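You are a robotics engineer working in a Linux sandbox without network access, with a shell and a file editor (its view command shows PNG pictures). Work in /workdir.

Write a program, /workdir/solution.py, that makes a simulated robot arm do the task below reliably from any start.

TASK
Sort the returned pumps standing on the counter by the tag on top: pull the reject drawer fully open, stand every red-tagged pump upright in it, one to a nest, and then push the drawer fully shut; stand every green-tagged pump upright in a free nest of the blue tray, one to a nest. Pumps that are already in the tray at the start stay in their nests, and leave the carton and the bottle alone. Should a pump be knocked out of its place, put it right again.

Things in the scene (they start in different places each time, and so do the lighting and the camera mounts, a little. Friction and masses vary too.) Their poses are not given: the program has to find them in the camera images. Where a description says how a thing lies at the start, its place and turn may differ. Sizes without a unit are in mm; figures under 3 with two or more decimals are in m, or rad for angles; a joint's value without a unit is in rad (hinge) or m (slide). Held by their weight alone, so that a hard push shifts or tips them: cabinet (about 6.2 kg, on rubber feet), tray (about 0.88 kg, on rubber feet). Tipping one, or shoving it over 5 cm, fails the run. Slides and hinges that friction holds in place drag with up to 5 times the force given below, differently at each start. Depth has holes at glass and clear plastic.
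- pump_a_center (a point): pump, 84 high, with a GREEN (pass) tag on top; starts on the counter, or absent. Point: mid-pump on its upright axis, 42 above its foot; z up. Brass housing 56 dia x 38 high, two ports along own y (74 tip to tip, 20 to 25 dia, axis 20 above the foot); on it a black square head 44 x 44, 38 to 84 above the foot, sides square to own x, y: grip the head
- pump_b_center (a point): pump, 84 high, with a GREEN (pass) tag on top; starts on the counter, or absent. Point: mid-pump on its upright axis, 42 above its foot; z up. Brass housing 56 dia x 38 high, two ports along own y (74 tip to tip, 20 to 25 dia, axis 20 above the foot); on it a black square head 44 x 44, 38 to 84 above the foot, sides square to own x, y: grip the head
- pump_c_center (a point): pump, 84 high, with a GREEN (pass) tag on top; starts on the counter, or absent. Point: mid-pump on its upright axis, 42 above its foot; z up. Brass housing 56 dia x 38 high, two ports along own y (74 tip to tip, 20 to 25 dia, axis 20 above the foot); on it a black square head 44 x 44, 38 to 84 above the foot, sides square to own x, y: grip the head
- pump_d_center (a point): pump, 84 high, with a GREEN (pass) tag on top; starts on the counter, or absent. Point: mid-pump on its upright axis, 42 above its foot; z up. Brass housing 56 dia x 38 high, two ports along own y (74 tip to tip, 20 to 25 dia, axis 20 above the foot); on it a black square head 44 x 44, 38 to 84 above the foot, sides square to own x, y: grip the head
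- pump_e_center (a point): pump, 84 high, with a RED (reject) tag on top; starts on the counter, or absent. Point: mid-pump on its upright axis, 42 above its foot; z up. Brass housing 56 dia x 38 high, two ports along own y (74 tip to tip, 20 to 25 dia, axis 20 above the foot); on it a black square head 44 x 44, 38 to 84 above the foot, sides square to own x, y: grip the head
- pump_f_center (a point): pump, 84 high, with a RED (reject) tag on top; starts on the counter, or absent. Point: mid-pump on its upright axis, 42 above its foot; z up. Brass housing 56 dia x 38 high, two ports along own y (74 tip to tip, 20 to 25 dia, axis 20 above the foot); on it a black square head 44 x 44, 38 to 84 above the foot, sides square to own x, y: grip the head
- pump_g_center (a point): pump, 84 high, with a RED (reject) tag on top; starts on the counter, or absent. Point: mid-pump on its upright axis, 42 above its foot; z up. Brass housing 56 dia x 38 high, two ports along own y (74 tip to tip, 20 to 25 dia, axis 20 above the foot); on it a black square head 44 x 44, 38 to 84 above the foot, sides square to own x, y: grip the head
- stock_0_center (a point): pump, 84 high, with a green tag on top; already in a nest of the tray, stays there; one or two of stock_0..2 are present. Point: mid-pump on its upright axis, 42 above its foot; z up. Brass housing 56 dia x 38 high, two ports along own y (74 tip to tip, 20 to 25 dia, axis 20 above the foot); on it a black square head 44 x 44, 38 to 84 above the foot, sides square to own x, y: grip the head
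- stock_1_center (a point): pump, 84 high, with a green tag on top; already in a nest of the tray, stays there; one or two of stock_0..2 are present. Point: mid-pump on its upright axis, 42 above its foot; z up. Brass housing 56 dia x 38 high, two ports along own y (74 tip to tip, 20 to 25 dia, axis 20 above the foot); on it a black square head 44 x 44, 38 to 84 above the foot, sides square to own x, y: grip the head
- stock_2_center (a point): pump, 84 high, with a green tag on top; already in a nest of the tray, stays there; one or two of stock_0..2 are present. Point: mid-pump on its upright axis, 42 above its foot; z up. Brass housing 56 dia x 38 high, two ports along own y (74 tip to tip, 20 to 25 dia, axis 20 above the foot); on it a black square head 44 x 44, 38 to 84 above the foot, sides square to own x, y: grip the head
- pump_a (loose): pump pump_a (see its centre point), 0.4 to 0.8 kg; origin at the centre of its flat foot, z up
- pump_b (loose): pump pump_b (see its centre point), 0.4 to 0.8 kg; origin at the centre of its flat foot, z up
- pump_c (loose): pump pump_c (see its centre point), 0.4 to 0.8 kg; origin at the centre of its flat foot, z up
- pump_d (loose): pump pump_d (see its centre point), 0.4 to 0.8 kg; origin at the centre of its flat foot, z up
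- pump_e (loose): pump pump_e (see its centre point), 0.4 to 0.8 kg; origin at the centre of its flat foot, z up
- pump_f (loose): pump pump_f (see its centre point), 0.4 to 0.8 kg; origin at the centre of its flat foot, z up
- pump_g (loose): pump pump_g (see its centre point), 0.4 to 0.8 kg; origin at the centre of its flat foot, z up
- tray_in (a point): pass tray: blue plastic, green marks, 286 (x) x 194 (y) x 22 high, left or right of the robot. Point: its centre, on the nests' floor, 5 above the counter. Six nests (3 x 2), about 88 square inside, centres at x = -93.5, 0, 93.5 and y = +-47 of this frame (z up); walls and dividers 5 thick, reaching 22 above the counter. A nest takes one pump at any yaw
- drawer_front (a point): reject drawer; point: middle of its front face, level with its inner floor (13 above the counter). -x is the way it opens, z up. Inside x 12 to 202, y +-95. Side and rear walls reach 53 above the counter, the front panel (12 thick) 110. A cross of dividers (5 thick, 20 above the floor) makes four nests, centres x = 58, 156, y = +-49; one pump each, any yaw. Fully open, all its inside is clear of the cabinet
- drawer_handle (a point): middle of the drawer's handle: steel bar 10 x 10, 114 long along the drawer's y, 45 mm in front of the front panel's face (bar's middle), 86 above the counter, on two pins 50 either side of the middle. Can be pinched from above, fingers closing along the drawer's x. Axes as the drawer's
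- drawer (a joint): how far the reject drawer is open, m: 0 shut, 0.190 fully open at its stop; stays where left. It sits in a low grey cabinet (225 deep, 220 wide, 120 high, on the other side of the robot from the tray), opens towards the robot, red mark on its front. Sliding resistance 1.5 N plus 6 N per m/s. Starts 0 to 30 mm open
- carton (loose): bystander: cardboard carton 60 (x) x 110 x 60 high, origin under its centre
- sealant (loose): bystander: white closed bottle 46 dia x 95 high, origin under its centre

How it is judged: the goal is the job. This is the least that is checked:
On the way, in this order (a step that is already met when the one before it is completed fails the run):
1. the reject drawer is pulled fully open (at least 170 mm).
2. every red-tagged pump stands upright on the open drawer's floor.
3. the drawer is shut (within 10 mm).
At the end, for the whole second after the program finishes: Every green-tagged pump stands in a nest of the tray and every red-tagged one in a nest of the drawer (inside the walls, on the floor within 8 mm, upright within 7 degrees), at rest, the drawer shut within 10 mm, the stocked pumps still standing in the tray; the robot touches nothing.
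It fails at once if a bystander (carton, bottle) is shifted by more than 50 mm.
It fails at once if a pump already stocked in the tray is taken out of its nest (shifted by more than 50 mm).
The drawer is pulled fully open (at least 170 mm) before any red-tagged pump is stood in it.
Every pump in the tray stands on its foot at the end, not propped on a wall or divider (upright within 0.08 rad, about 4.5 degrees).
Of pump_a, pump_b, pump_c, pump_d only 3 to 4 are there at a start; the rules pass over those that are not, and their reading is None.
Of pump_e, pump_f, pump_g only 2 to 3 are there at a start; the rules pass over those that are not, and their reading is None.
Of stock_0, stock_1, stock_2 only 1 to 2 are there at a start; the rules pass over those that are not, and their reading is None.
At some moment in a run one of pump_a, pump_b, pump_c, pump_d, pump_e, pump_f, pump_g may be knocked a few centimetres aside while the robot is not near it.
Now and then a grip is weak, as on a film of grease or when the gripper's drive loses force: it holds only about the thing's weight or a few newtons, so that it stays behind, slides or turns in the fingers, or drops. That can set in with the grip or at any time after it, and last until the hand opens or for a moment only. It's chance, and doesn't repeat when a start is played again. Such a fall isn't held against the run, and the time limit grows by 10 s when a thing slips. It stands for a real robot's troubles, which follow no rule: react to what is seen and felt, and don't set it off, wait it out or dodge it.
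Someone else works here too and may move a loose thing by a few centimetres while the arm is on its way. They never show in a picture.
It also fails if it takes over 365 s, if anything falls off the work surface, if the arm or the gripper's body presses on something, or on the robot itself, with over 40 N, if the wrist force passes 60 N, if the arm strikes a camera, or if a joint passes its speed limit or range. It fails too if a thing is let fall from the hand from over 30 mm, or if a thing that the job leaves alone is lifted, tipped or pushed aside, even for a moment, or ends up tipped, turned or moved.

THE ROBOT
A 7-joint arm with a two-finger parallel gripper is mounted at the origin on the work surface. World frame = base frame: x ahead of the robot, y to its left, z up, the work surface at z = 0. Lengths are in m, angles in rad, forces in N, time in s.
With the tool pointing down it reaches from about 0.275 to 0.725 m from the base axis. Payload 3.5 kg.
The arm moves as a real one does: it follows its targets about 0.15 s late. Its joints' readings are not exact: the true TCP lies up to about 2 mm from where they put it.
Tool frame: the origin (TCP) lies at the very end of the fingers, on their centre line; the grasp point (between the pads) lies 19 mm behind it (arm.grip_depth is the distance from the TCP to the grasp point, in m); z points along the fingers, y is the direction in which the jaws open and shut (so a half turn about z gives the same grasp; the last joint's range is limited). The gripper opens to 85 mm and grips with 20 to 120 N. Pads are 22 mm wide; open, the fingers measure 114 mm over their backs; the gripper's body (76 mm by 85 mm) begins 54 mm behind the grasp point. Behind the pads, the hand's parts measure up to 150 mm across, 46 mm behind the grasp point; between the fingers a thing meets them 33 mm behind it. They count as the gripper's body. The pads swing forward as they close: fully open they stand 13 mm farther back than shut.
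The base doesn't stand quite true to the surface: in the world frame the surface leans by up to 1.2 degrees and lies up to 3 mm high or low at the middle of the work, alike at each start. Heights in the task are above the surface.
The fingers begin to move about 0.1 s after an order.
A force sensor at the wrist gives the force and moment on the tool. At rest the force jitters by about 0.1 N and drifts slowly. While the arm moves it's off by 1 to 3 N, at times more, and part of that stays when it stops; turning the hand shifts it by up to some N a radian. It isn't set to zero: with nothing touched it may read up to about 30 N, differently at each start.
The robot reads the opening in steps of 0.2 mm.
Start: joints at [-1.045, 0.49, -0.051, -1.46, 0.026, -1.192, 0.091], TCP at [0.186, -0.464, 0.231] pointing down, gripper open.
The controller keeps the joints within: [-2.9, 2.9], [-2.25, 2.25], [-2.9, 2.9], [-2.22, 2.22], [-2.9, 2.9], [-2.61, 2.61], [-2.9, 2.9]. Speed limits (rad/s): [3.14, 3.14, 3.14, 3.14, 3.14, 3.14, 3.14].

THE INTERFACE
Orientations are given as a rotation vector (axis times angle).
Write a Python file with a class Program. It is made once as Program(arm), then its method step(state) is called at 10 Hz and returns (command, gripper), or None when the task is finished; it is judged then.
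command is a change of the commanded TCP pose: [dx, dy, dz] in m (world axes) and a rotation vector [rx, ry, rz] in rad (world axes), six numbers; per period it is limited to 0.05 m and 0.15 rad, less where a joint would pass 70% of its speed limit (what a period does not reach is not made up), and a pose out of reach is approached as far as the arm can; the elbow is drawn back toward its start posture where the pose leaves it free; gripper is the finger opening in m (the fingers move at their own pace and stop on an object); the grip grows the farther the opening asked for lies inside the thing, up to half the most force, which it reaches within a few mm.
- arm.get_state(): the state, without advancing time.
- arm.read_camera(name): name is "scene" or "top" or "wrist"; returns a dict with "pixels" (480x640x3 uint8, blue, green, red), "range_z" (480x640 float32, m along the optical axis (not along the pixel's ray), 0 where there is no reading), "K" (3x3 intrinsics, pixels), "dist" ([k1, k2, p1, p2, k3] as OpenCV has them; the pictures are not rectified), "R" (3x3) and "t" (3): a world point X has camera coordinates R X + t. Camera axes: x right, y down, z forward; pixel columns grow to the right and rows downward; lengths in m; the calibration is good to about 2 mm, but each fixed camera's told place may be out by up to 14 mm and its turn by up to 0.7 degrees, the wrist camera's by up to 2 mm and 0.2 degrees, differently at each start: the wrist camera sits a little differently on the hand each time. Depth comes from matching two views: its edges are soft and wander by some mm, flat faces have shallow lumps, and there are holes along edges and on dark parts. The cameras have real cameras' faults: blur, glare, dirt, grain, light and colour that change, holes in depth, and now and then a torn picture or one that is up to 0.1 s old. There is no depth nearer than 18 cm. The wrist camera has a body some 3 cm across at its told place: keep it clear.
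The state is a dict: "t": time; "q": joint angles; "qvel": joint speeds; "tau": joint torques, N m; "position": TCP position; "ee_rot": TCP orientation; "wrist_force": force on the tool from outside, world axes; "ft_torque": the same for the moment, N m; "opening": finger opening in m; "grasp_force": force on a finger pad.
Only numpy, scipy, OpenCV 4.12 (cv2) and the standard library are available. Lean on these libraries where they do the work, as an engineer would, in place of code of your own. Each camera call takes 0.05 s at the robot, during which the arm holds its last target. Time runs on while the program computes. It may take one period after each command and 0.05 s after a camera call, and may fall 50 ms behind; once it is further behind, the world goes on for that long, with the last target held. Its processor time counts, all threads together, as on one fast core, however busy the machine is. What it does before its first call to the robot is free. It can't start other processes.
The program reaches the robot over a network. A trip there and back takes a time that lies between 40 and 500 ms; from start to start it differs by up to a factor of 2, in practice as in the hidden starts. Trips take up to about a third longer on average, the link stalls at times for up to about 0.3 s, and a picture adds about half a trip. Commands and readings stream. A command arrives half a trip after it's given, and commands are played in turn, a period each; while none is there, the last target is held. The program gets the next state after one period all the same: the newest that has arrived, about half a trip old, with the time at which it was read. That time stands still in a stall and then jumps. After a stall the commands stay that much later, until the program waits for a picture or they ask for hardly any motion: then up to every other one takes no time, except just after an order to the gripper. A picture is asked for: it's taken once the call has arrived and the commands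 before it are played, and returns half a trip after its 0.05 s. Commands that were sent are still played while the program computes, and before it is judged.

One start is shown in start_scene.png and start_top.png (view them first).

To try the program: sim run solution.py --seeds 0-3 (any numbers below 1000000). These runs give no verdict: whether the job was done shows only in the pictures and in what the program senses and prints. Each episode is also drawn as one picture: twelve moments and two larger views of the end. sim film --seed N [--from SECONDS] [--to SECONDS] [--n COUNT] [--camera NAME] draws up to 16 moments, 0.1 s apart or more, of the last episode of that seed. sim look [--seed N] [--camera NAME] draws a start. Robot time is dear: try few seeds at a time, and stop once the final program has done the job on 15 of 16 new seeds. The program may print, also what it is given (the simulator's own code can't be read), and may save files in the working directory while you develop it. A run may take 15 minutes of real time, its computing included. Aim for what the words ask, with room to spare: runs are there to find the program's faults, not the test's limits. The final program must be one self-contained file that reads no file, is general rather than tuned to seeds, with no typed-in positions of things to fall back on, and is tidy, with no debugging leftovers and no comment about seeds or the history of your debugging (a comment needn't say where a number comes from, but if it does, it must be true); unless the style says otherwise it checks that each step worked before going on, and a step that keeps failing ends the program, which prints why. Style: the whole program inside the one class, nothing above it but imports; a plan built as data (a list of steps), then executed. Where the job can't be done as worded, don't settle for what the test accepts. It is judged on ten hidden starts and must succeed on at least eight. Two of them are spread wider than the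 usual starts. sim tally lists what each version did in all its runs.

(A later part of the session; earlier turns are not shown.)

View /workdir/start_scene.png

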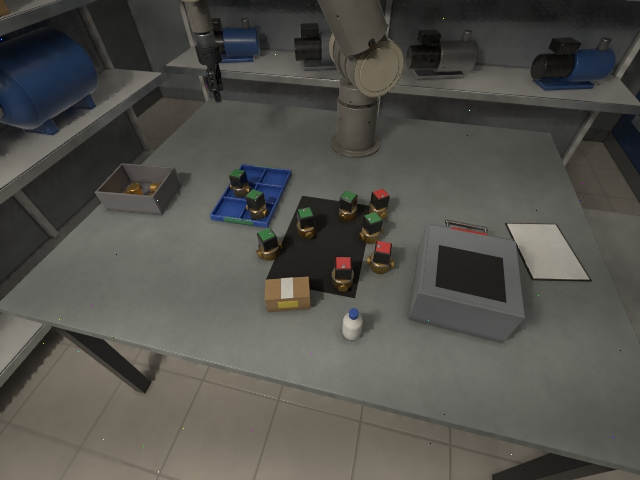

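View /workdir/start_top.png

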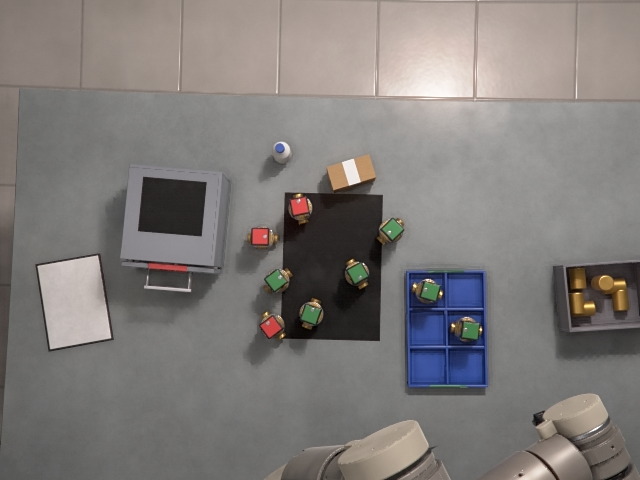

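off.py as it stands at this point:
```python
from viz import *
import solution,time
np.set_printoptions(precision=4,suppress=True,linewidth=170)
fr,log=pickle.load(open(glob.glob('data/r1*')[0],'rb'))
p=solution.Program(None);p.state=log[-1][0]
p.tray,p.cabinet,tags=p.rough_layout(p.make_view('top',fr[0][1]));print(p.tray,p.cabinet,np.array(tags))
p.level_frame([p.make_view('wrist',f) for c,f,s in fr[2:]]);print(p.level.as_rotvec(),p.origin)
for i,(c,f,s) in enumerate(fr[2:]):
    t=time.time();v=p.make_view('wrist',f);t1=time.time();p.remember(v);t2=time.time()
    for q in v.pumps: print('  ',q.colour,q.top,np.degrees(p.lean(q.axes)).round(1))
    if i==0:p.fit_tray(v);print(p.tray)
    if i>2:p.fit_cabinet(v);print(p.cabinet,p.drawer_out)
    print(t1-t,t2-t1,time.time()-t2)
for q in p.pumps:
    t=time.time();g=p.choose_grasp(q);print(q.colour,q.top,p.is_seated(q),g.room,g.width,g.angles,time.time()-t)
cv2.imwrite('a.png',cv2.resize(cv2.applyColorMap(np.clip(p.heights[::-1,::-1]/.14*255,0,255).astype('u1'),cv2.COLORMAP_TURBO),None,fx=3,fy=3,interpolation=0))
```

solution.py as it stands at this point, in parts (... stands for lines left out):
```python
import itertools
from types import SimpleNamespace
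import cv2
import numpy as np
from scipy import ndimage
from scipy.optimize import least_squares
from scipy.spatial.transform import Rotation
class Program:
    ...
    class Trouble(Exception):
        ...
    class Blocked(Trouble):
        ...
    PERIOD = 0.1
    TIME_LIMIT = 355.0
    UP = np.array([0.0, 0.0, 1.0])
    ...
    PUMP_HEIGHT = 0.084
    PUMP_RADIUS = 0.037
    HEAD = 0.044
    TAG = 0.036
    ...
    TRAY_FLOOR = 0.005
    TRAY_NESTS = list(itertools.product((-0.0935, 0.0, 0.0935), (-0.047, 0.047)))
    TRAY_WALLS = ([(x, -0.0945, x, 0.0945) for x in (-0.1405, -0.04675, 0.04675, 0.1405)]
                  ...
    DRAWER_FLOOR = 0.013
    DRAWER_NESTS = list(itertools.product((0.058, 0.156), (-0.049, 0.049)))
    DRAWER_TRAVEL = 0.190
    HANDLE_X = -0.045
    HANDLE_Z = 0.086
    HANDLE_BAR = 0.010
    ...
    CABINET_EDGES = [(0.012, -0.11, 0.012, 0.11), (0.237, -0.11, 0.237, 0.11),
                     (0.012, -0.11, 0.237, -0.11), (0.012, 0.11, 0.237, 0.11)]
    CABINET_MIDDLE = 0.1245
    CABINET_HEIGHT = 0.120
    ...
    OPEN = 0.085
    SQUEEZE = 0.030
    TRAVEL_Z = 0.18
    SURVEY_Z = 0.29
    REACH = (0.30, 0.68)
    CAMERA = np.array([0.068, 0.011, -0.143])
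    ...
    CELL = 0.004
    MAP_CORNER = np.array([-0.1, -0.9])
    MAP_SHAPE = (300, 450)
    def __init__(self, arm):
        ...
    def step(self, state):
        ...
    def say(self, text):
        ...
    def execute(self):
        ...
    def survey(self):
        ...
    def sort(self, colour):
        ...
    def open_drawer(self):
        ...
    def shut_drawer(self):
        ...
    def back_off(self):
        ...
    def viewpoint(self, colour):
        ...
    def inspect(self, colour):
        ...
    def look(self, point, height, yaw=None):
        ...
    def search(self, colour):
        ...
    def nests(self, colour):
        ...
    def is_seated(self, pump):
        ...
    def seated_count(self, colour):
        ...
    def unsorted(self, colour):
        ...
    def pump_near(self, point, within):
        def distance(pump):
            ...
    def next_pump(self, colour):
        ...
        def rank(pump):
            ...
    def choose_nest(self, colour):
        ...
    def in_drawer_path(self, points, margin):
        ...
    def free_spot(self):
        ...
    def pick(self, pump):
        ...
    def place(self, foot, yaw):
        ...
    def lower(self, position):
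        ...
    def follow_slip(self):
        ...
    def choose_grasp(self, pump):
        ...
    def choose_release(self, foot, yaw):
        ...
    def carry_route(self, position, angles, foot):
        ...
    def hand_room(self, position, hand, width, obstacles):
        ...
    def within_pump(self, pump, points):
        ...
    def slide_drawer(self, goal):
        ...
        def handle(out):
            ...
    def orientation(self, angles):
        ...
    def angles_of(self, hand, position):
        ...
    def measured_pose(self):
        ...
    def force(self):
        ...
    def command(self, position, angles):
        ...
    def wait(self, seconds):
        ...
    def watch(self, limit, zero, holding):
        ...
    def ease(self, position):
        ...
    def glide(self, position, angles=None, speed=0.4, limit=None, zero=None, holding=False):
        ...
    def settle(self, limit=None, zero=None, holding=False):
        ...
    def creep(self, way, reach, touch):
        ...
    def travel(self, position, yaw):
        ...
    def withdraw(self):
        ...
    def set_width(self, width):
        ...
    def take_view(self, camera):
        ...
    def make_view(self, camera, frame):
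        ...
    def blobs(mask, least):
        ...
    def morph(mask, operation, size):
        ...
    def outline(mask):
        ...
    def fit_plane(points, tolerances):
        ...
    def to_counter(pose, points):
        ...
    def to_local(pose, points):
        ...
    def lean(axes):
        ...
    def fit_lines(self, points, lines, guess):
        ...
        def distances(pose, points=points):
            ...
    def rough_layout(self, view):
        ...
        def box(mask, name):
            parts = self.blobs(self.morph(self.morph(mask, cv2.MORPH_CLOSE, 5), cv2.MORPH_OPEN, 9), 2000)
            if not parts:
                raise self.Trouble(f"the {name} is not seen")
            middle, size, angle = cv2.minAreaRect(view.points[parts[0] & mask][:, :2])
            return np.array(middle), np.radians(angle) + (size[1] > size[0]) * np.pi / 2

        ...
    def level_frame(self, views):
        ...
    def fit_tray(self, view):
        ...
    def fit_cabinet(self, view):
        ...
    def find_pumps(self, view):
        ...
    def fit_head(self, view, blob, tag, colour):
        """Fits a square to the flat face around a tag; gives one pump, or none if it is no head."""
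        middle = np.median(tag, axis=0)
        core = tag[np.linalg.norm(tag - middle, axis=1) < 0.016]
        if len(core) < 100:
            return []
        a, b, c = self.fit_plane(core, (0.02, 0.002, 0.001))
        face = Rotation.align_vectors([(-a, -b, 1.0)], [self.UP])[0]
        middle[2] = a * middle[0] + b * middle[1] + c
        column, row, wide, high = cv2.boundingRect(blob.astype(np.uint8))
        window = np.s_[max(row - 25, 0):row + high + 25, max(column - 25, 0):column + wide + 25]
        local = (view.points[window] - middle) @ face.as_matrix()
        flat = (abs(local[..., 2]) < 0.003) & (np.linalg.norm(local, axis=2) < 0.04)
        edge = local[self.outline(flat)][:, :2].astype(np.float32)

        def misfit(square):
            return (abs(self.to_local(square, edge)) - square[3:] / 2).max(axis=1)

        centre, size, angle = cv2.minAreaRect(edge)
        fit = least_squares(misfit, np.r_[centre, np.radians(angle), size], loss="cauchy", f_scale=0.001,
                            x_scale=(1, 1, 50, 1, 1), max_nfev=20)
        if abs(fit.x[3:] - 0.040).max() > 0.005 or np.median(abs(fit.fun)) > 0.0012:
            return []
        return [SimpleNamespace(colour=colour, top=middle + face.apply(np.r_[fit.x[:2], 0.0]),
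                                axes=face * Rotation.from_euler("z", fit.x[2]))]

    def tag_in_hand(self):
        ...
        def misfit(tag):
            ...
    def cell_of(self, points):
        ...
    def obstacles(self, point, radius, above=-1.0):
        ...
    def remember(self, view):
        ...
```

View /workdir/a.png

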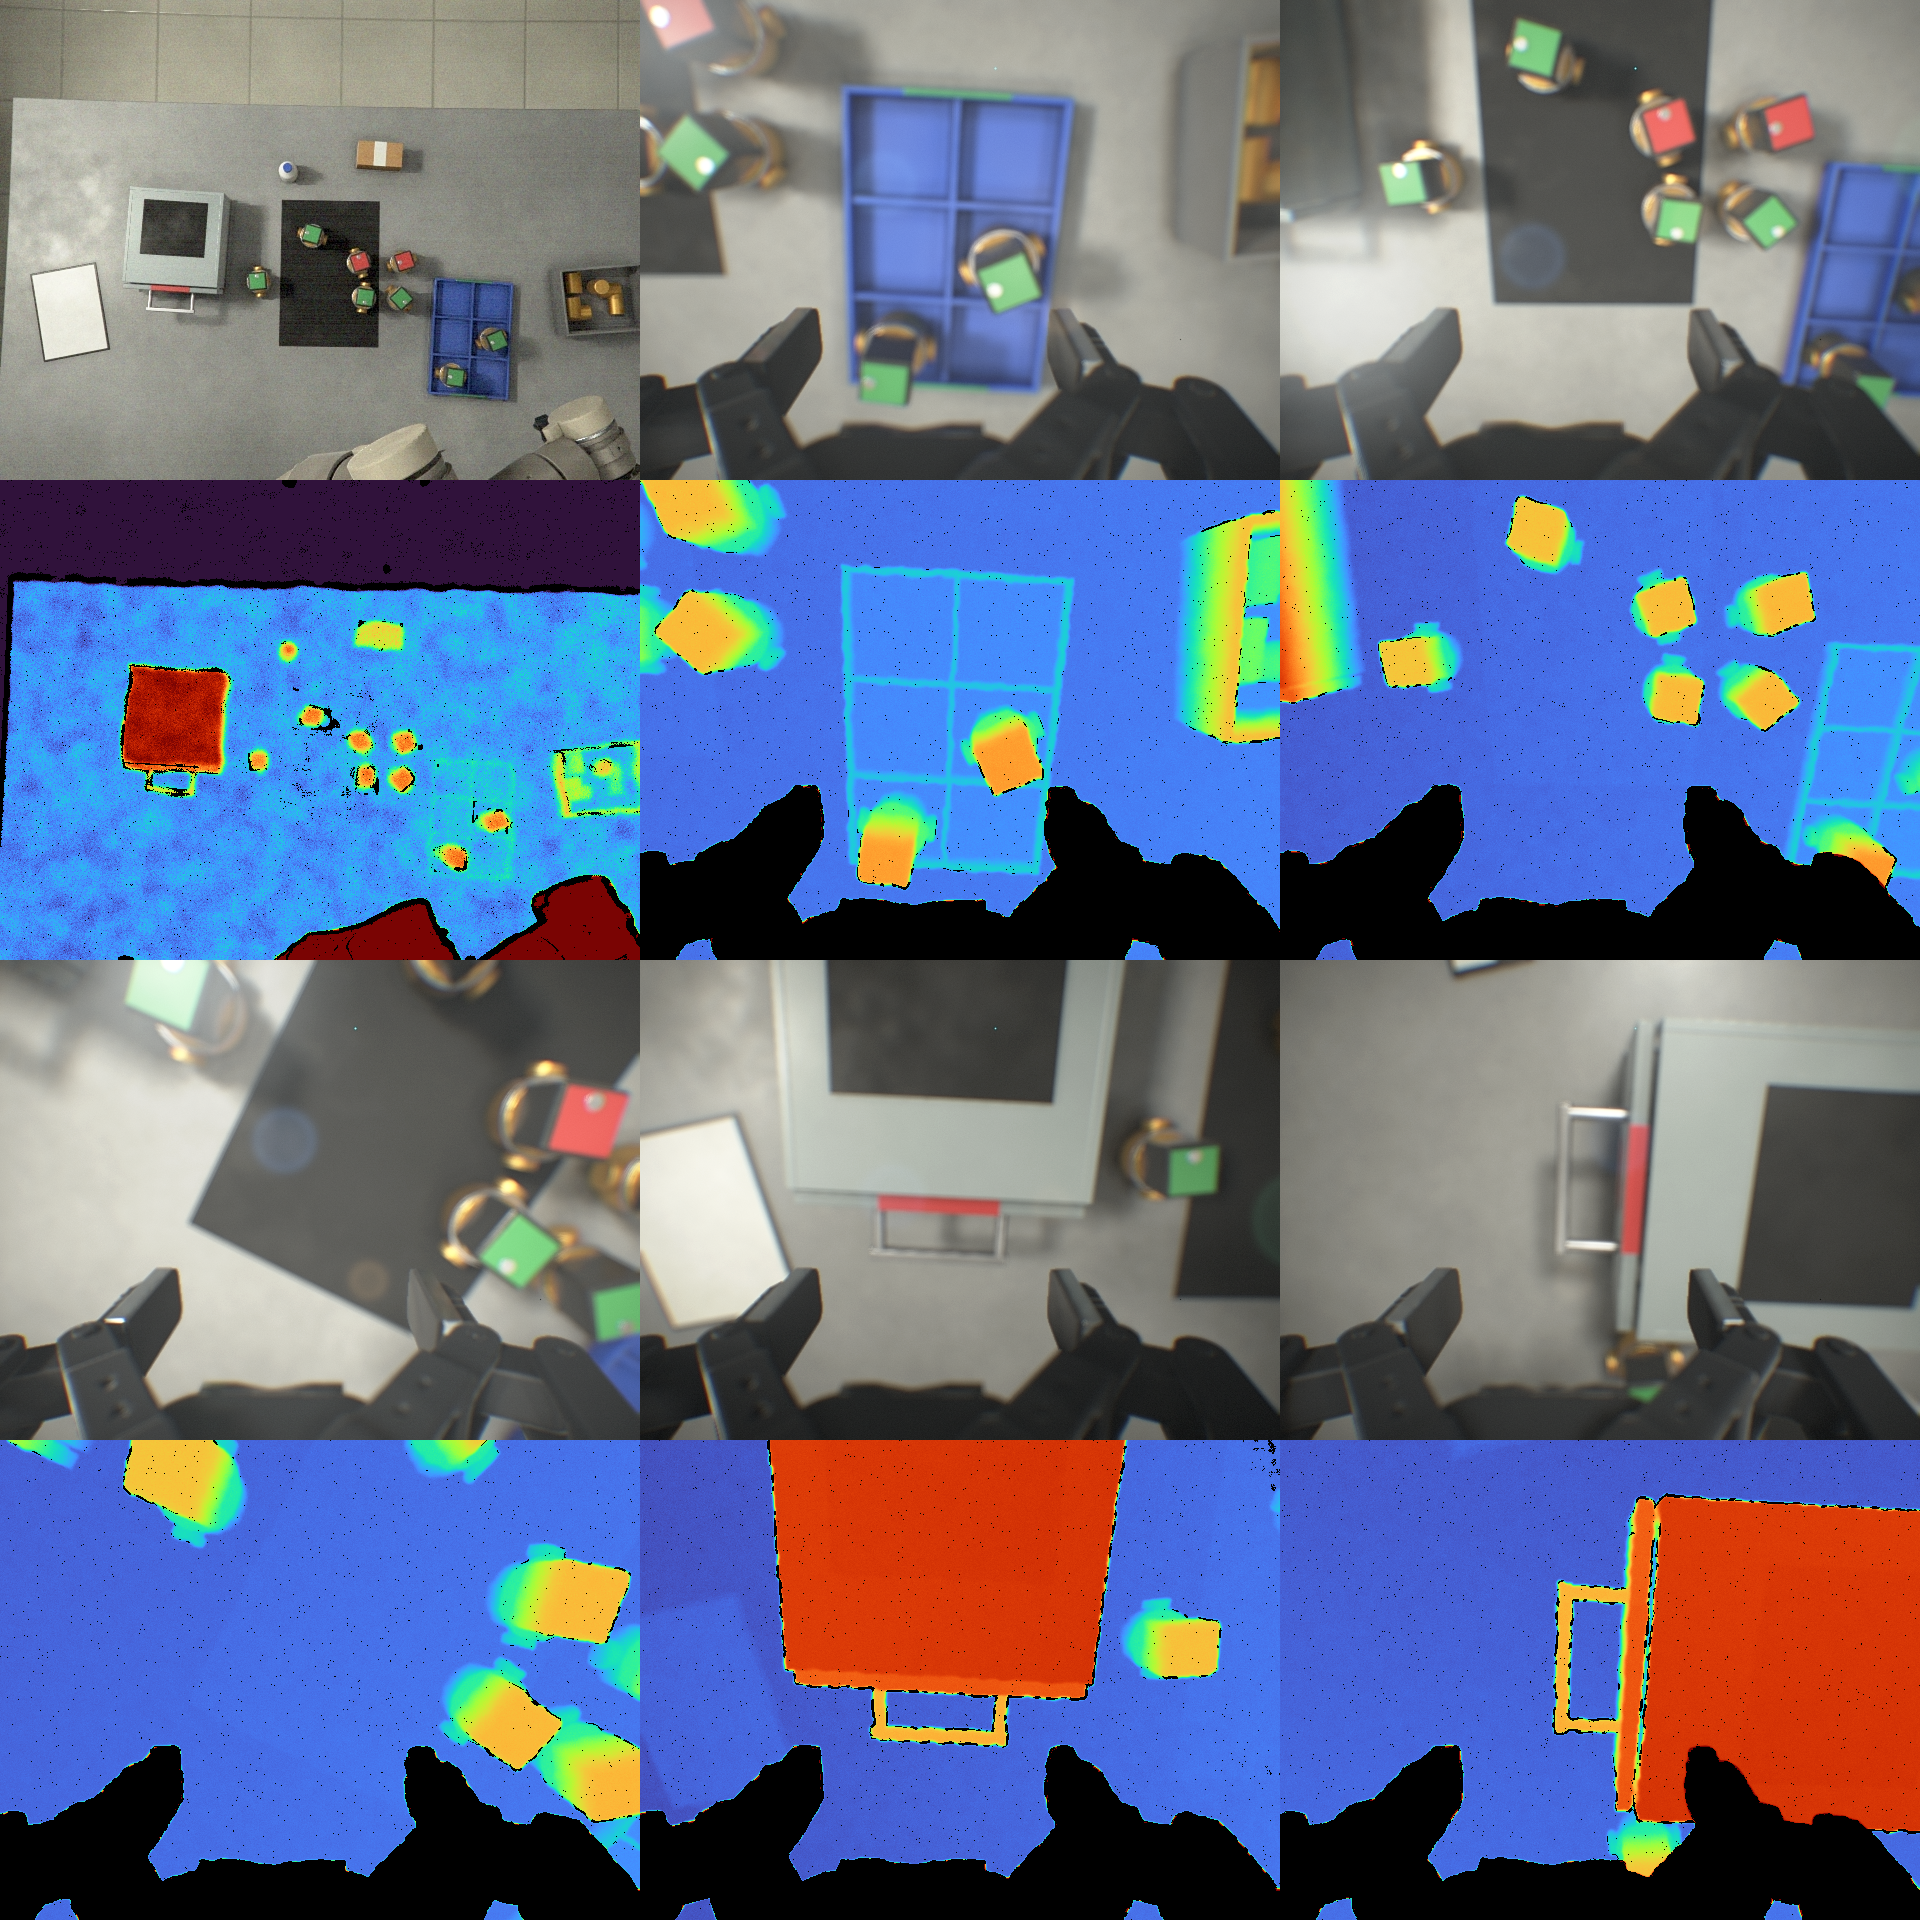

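```bash
cd /workdir; sed -i 's/cv2.minAreaRect(view.points\[parts\[0\] & mask\]\[:, :2\])/cv2.minAreaRect(view.points[parts[0] \& mask][:, :2].astype(np.float32))/' solution.py; python3 off.py; python3 -c "
import pickle,glob
fr,log=pickle.load(open(glob.glob('data/r1*')[0],'rb'));print(fr[0][1]['range_z'].dtype)"
```

```text
[ 0.4097 -0.3501 -0.0596] [ 0.5195  0.3788 -0.032 ] [[ 0.5926 -0.0688  0.0952]
 [ 0.5964 -0.1758  0.0948]
 [ 0.3192 -0.2969  0.099 ]
 [ 0.505  -0.1677  0.0979]
 [ 0.5065 -0.0818  0.0933]
 [ 0.408  -0.3989  0.0957]
 [ 0.6565  0.0481  0.0969]
 [ 0.542   0.1767  0.0912]]
[-0.0079  0.0015  0.    ] [0.     0.     0.0015]
   green [ 0.4898 -0.1738  0.0843] 0.3
   green [ 0.3937 -0.4004  0.0899] 0.8
   green [ 0.3055 -0.301   0.0901] 0.2
[ 0.3945 -0.3535 -0.0541]
0.013681411743164062 0.031040668487548828 0.02061176300048828
   green [0.641  0.0431 0.0844] 0.2
   green [ 0.491  -0.0865  0.0851] 0.2
   green [ 0.4901 -0.1727  0.0851] 0.5
   green [0.5268 0.1728 0.0844] 0.4
   red [ 0.5762 -0.0735  0.0848] 0.7
   red [ 0.5803 -0.1803  0.0851] 1.0
0.013218879699707031 0.044982194900512695 0.0005466938018798828
   green [0.5249 0.1716 0.0848] 0.5
   green [ 0.4912 -0.0874  0.0854] 0.3
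   red [ 0.5767 -0.0738  0.0854] 0.2
0.011387825012207031 0.03840494155883789 0.00032591819763183594
   green [0.5275 0.1739 0.0859] 0.8
[ 0.5023  0.375  -0.0531] 0.0005580295915108557
0.008832693099975586 0.012917757034301758 0.01359415054321289
[ 0.5063  0.372  -0.05  ] 0.0033492730498056317
0.00980830192565918 0.005945444107055664 0.013360738754272461
green [0.5275 0.1739 0.0859] False 0.04351065353145106 0.068 [-0.0087 -0.0112  1.6687] 0.011258840560913086
green [ 0.4912 -0.0874  0.0854] False 0.006606513263314399 0.068 [ 0.0013  0.0043 -1.6827] 0.00862264633178711
red [ 0.5767 -0.0738  0.0854] False 0.020361189196456013 0.068 [-0.0036 -0.0009  0.3268] 0.008449316024780273
green [0.641  0.0431 0.0844] False 0.03820278152209791 0.068 [-0.0043 -0.0005 -0.304 ] 0.007775306701660156
green [ 0.4901 -0.1727  0.0851] False 0.017611051523836276 0.068 [-0.0066  0.0044 -0.8186] 0.009892463684082031
red [ 0.5803 -0.1803  0.0851] False 0.016952290309324075 0.068 [-0.0033  0.0163  0.3342] 0.00993490219116211
green [ 0.3937 -0.4004  0.0899] True 0.034174015039938055 0.068 [ 0.0074  0.0113 -1.144 ] 0.010378837585449219
green [ 0.3055 -0.301   0.0901] True 0.03181731700388701 0.068 [ 0.002   0.0037 -0.1527] 0.009201526641845703
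float32
```

```bash
cd /workdir; python3 - <<'E'
s=open('solution.py').read()
s=s.replace('''        middle[2] = a * middle[0] + b * middle[1] + c
''','''        if self.lean(face) < np.radians(2.5):
            face = Rotation.identity()
        middle[2] = a * middle[0] + b * middle[1] + c
''')
open('solution.py','w').write(s)
E
cat > dev.sh <<'E'
cat solution.py devtail.py $2 > dev.py; sim run dev.py --seeds $1
E
time sh dev.sh 2
```

```text
seed 2: stopped at 191.75 s: the program stopped with an error, or used up its computing time (191.75 s, 0.26 s of it while the program computed)
  peaks (forces smoothed over 0.04 s; joint_speed as a share of its limit): {'wrist_N': 37.6, 'joint_speed': 0.44}; upsets: ['pump_e was moved 19 mm at 18.9 s', 'pump_g knocked at 58.9 s']
  printed:
    Traceback (most recent call last):
      File "/workdir/dev.py", line 858, in step
        if c is None or (np.linalg.norm(st['wrist_force']-s._log[0][0]['wrist_force'])>38 and st['t']>s._saved+3): s._save(); s._saved=st['t']
                                                                                                                   ~~~~~~~^^
      File "/workdir/dev.py", line 850, in _save
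        pickle.dump((s._fr,s._log),open(s._name,'wb'))
        ~~~~~~~~~~~^^^^^^^^^^^^^^^^^^^^^^^^^^^^^^^^^^^
    OSError: [Errno 27] File too large
    data/run_18910.pkl
    [  9.6 s] tray [ 394.4 -353.4   -3.3] (1.6 -1.2 2.2|0.0) (1.7 -0.4 1.1|0.0)
    [  9.6 s] cab [502.9 374.8  -3.1] out 2.1
    [ 12.6 s] pumps: {'green': 6, 'red': 2}, of which 2 in the tray
    [ 12.6 s] done: survey the counter
    [ 15.6 s] tray [ 394.4 -353.3   -3.3] 
    [ 22.3 s] tag [ -1.  -37.1  -2.5] top [  0.   0. -38.]
    [ 22.3 s] gripped a green pump
    [ 25.3 s] tag [ -1.2 -36.   -1.6] top [  0.   0. -38.]
    [ 31.9 s] tray [ 394.5 -353.5   -3.2] (-0.4 -1.1 1.0|0.0)
    [ 37.9 s] tag [  1.2 -38.7  -0.6] top [ -0.   0. -38.]
    [ 37.9 s] gripped a green pump
    [ 42.0 s] tag [  0.4 -36.9   0.3] top [ -0.   0. -38.]
    [ 48.6 s] tray [ 394.3 -353.4   -3.3] (0.1 -1.1 1.0|0.0) (1.2 -1.2 1.1|0.0)
    [ 55.4 s] tag [  0.2 -38.5  -3.1] top [ -0.   0. -38.]
    [ 55.4 s] gripped a green pump
    [ 60.1 s] tag [ -1.4 -35.8  -1.2] top [ -0.   0. -38.]
    [ 60.1 s] the pump slid 3 mm and turned 2 degrees in the fingers
    [ 69.0 s] tray [ 394.4 -353.7   -3.1] (0.9 -1.3 0.8|0.0) (-0.3 -1.1 0.9|0.0) (1.2 -0.4 1.0|0.0)
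    [ 75.6 s] tag [  2.1 -39.8   3.1] top [ -0.   0. -38.]
    [ 75.6 s] gripped a green pump
    [ 80.3 s] tag [ -0.8 -36.9  -4. ] top [ -0.   0. -38.]
    [ 80.3 s] the pump slid 3 mm and turned -7 degrees in the fingers
    [ 88.8 s] tray [ 394.2 -353.5   -3.1] (1.0 -1.5 0.9|0.0) (-0.1 -1.4 0.9|0.0) (6.9 -1.9 2.7|4.5) (1.2 -0.6 1.0|0.0)
    [ 94.0 s] tag [  1.3 -39.3  -0.4] top [  0.   0. -38.]
    [ 94.0 s] gripped a green pump
    [ 97.8 s] tag [ -0.6 -36.9   1. ] top [  0.   0. -38.]
    [ 97.8 s] the pump slid 2 mm and turned 1 degrees in the fingers
    [107.2 s] tray [ 394.3 -353.3   -3.1] (1.0 -1.6 0.8|0.0) (-0.2 -1.7 0.8|0.0) (-1.6 -5.7 0.8|0.0) (1.3 -1.4 1.1|0.0)
    [107.2 s] done: stand the green pumps in the tray
    [110.8 s] cab [503.5 374.2  -2.7] out 2.3
    [130.9 s] cab [504.  373.7  -2.6] out 187.7
    [130.9 s] done: open the drawer
    [132.8 s] cab [504.1 373.6  -2.7] out 189.1
    [139.5 s] tag [  1.5 -39.5   0.8] top [ -0.   0. -38.]
    [139.5 s] gripped a red pump
    [144.1 s] tag [  0.  -37.9   1.8] top [ -0.   0. -38.]
    [144.1 s] the pump slid 2 mm and turned 1 degrees in the fingers
    [151.8 s] cab [503.9 373.6  -2.7] out 188.6
    [158.5 s] tag [  0.6 -38.4   1.6] top [  0.   0. -38.]
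    [158.5 s] gripped a red pump
    [162.8 s] tag [ -0.3 -37.2   0.9] top [  0.   0. -38.]
    [169.0 s] cab [503.8 373.8  -2.6] out 188.6
    [169.0 s] done: stand the red pumps in the drawer
    [169.0 s] red (1.9 -0.8 1.2|0.0) (0.8 -0.0 1.4|0.0)
    [187.4 s] cab [503.4 373.8  -2.7] out 0.4
    [187.4 s] done: shut the drawer
    [191.4 s] tray [ 394.3 -353.4   -3.2] (0.9 -1.5 0.9|0.0) (0.0 -1.1 1.0|0.0) (-2.2 -5.8 1.0|0.0) (1.3 -1.0 1.1|0.0)
    [191.4 s] done: check the tray again
    [191.4 s] all pumps are sorted and the drawer is shut
seed 2 drawn, picture: /workdir/pics/film_4_2.png
1 run

real	3m6.995s
user	0m0.035s
sys	0m0.004s
```

View /workdir/pics/film_4_2.png

```bash
cd /workdir; ls -la data; df -h .
```

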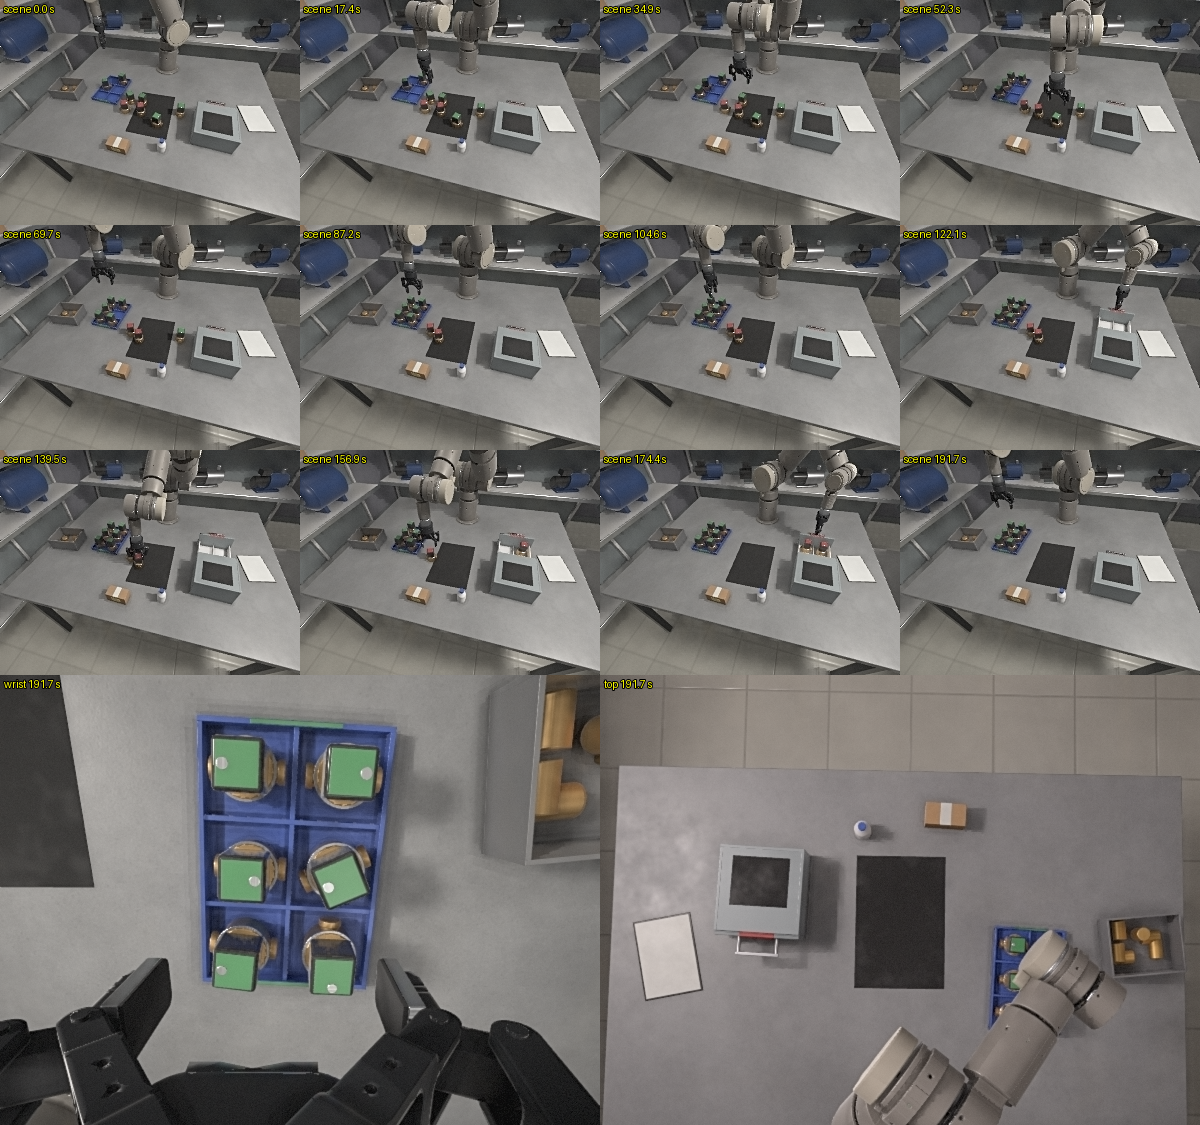

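```text
total 86668
drwxr-xr-x 2 agent agent     4096 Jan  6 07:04 .
drwxr-xr-x 4 agent agent     4096 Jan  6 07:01 ..
-rw-r--r-- 1 agent agent 15174098 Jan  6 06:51 r1_1799218284.pkl
-rw-r--r-- 1 agent agent 67108864 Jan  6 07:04 run_18910.pkl
-rw-r--r-- 1 agent agent  6453365 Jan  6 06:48 s0_1799218119061.pkl
Filesystem      Size  Used Avail Use% Mounted on
/dev/vda        252G  1.8G   80G   3% /
```

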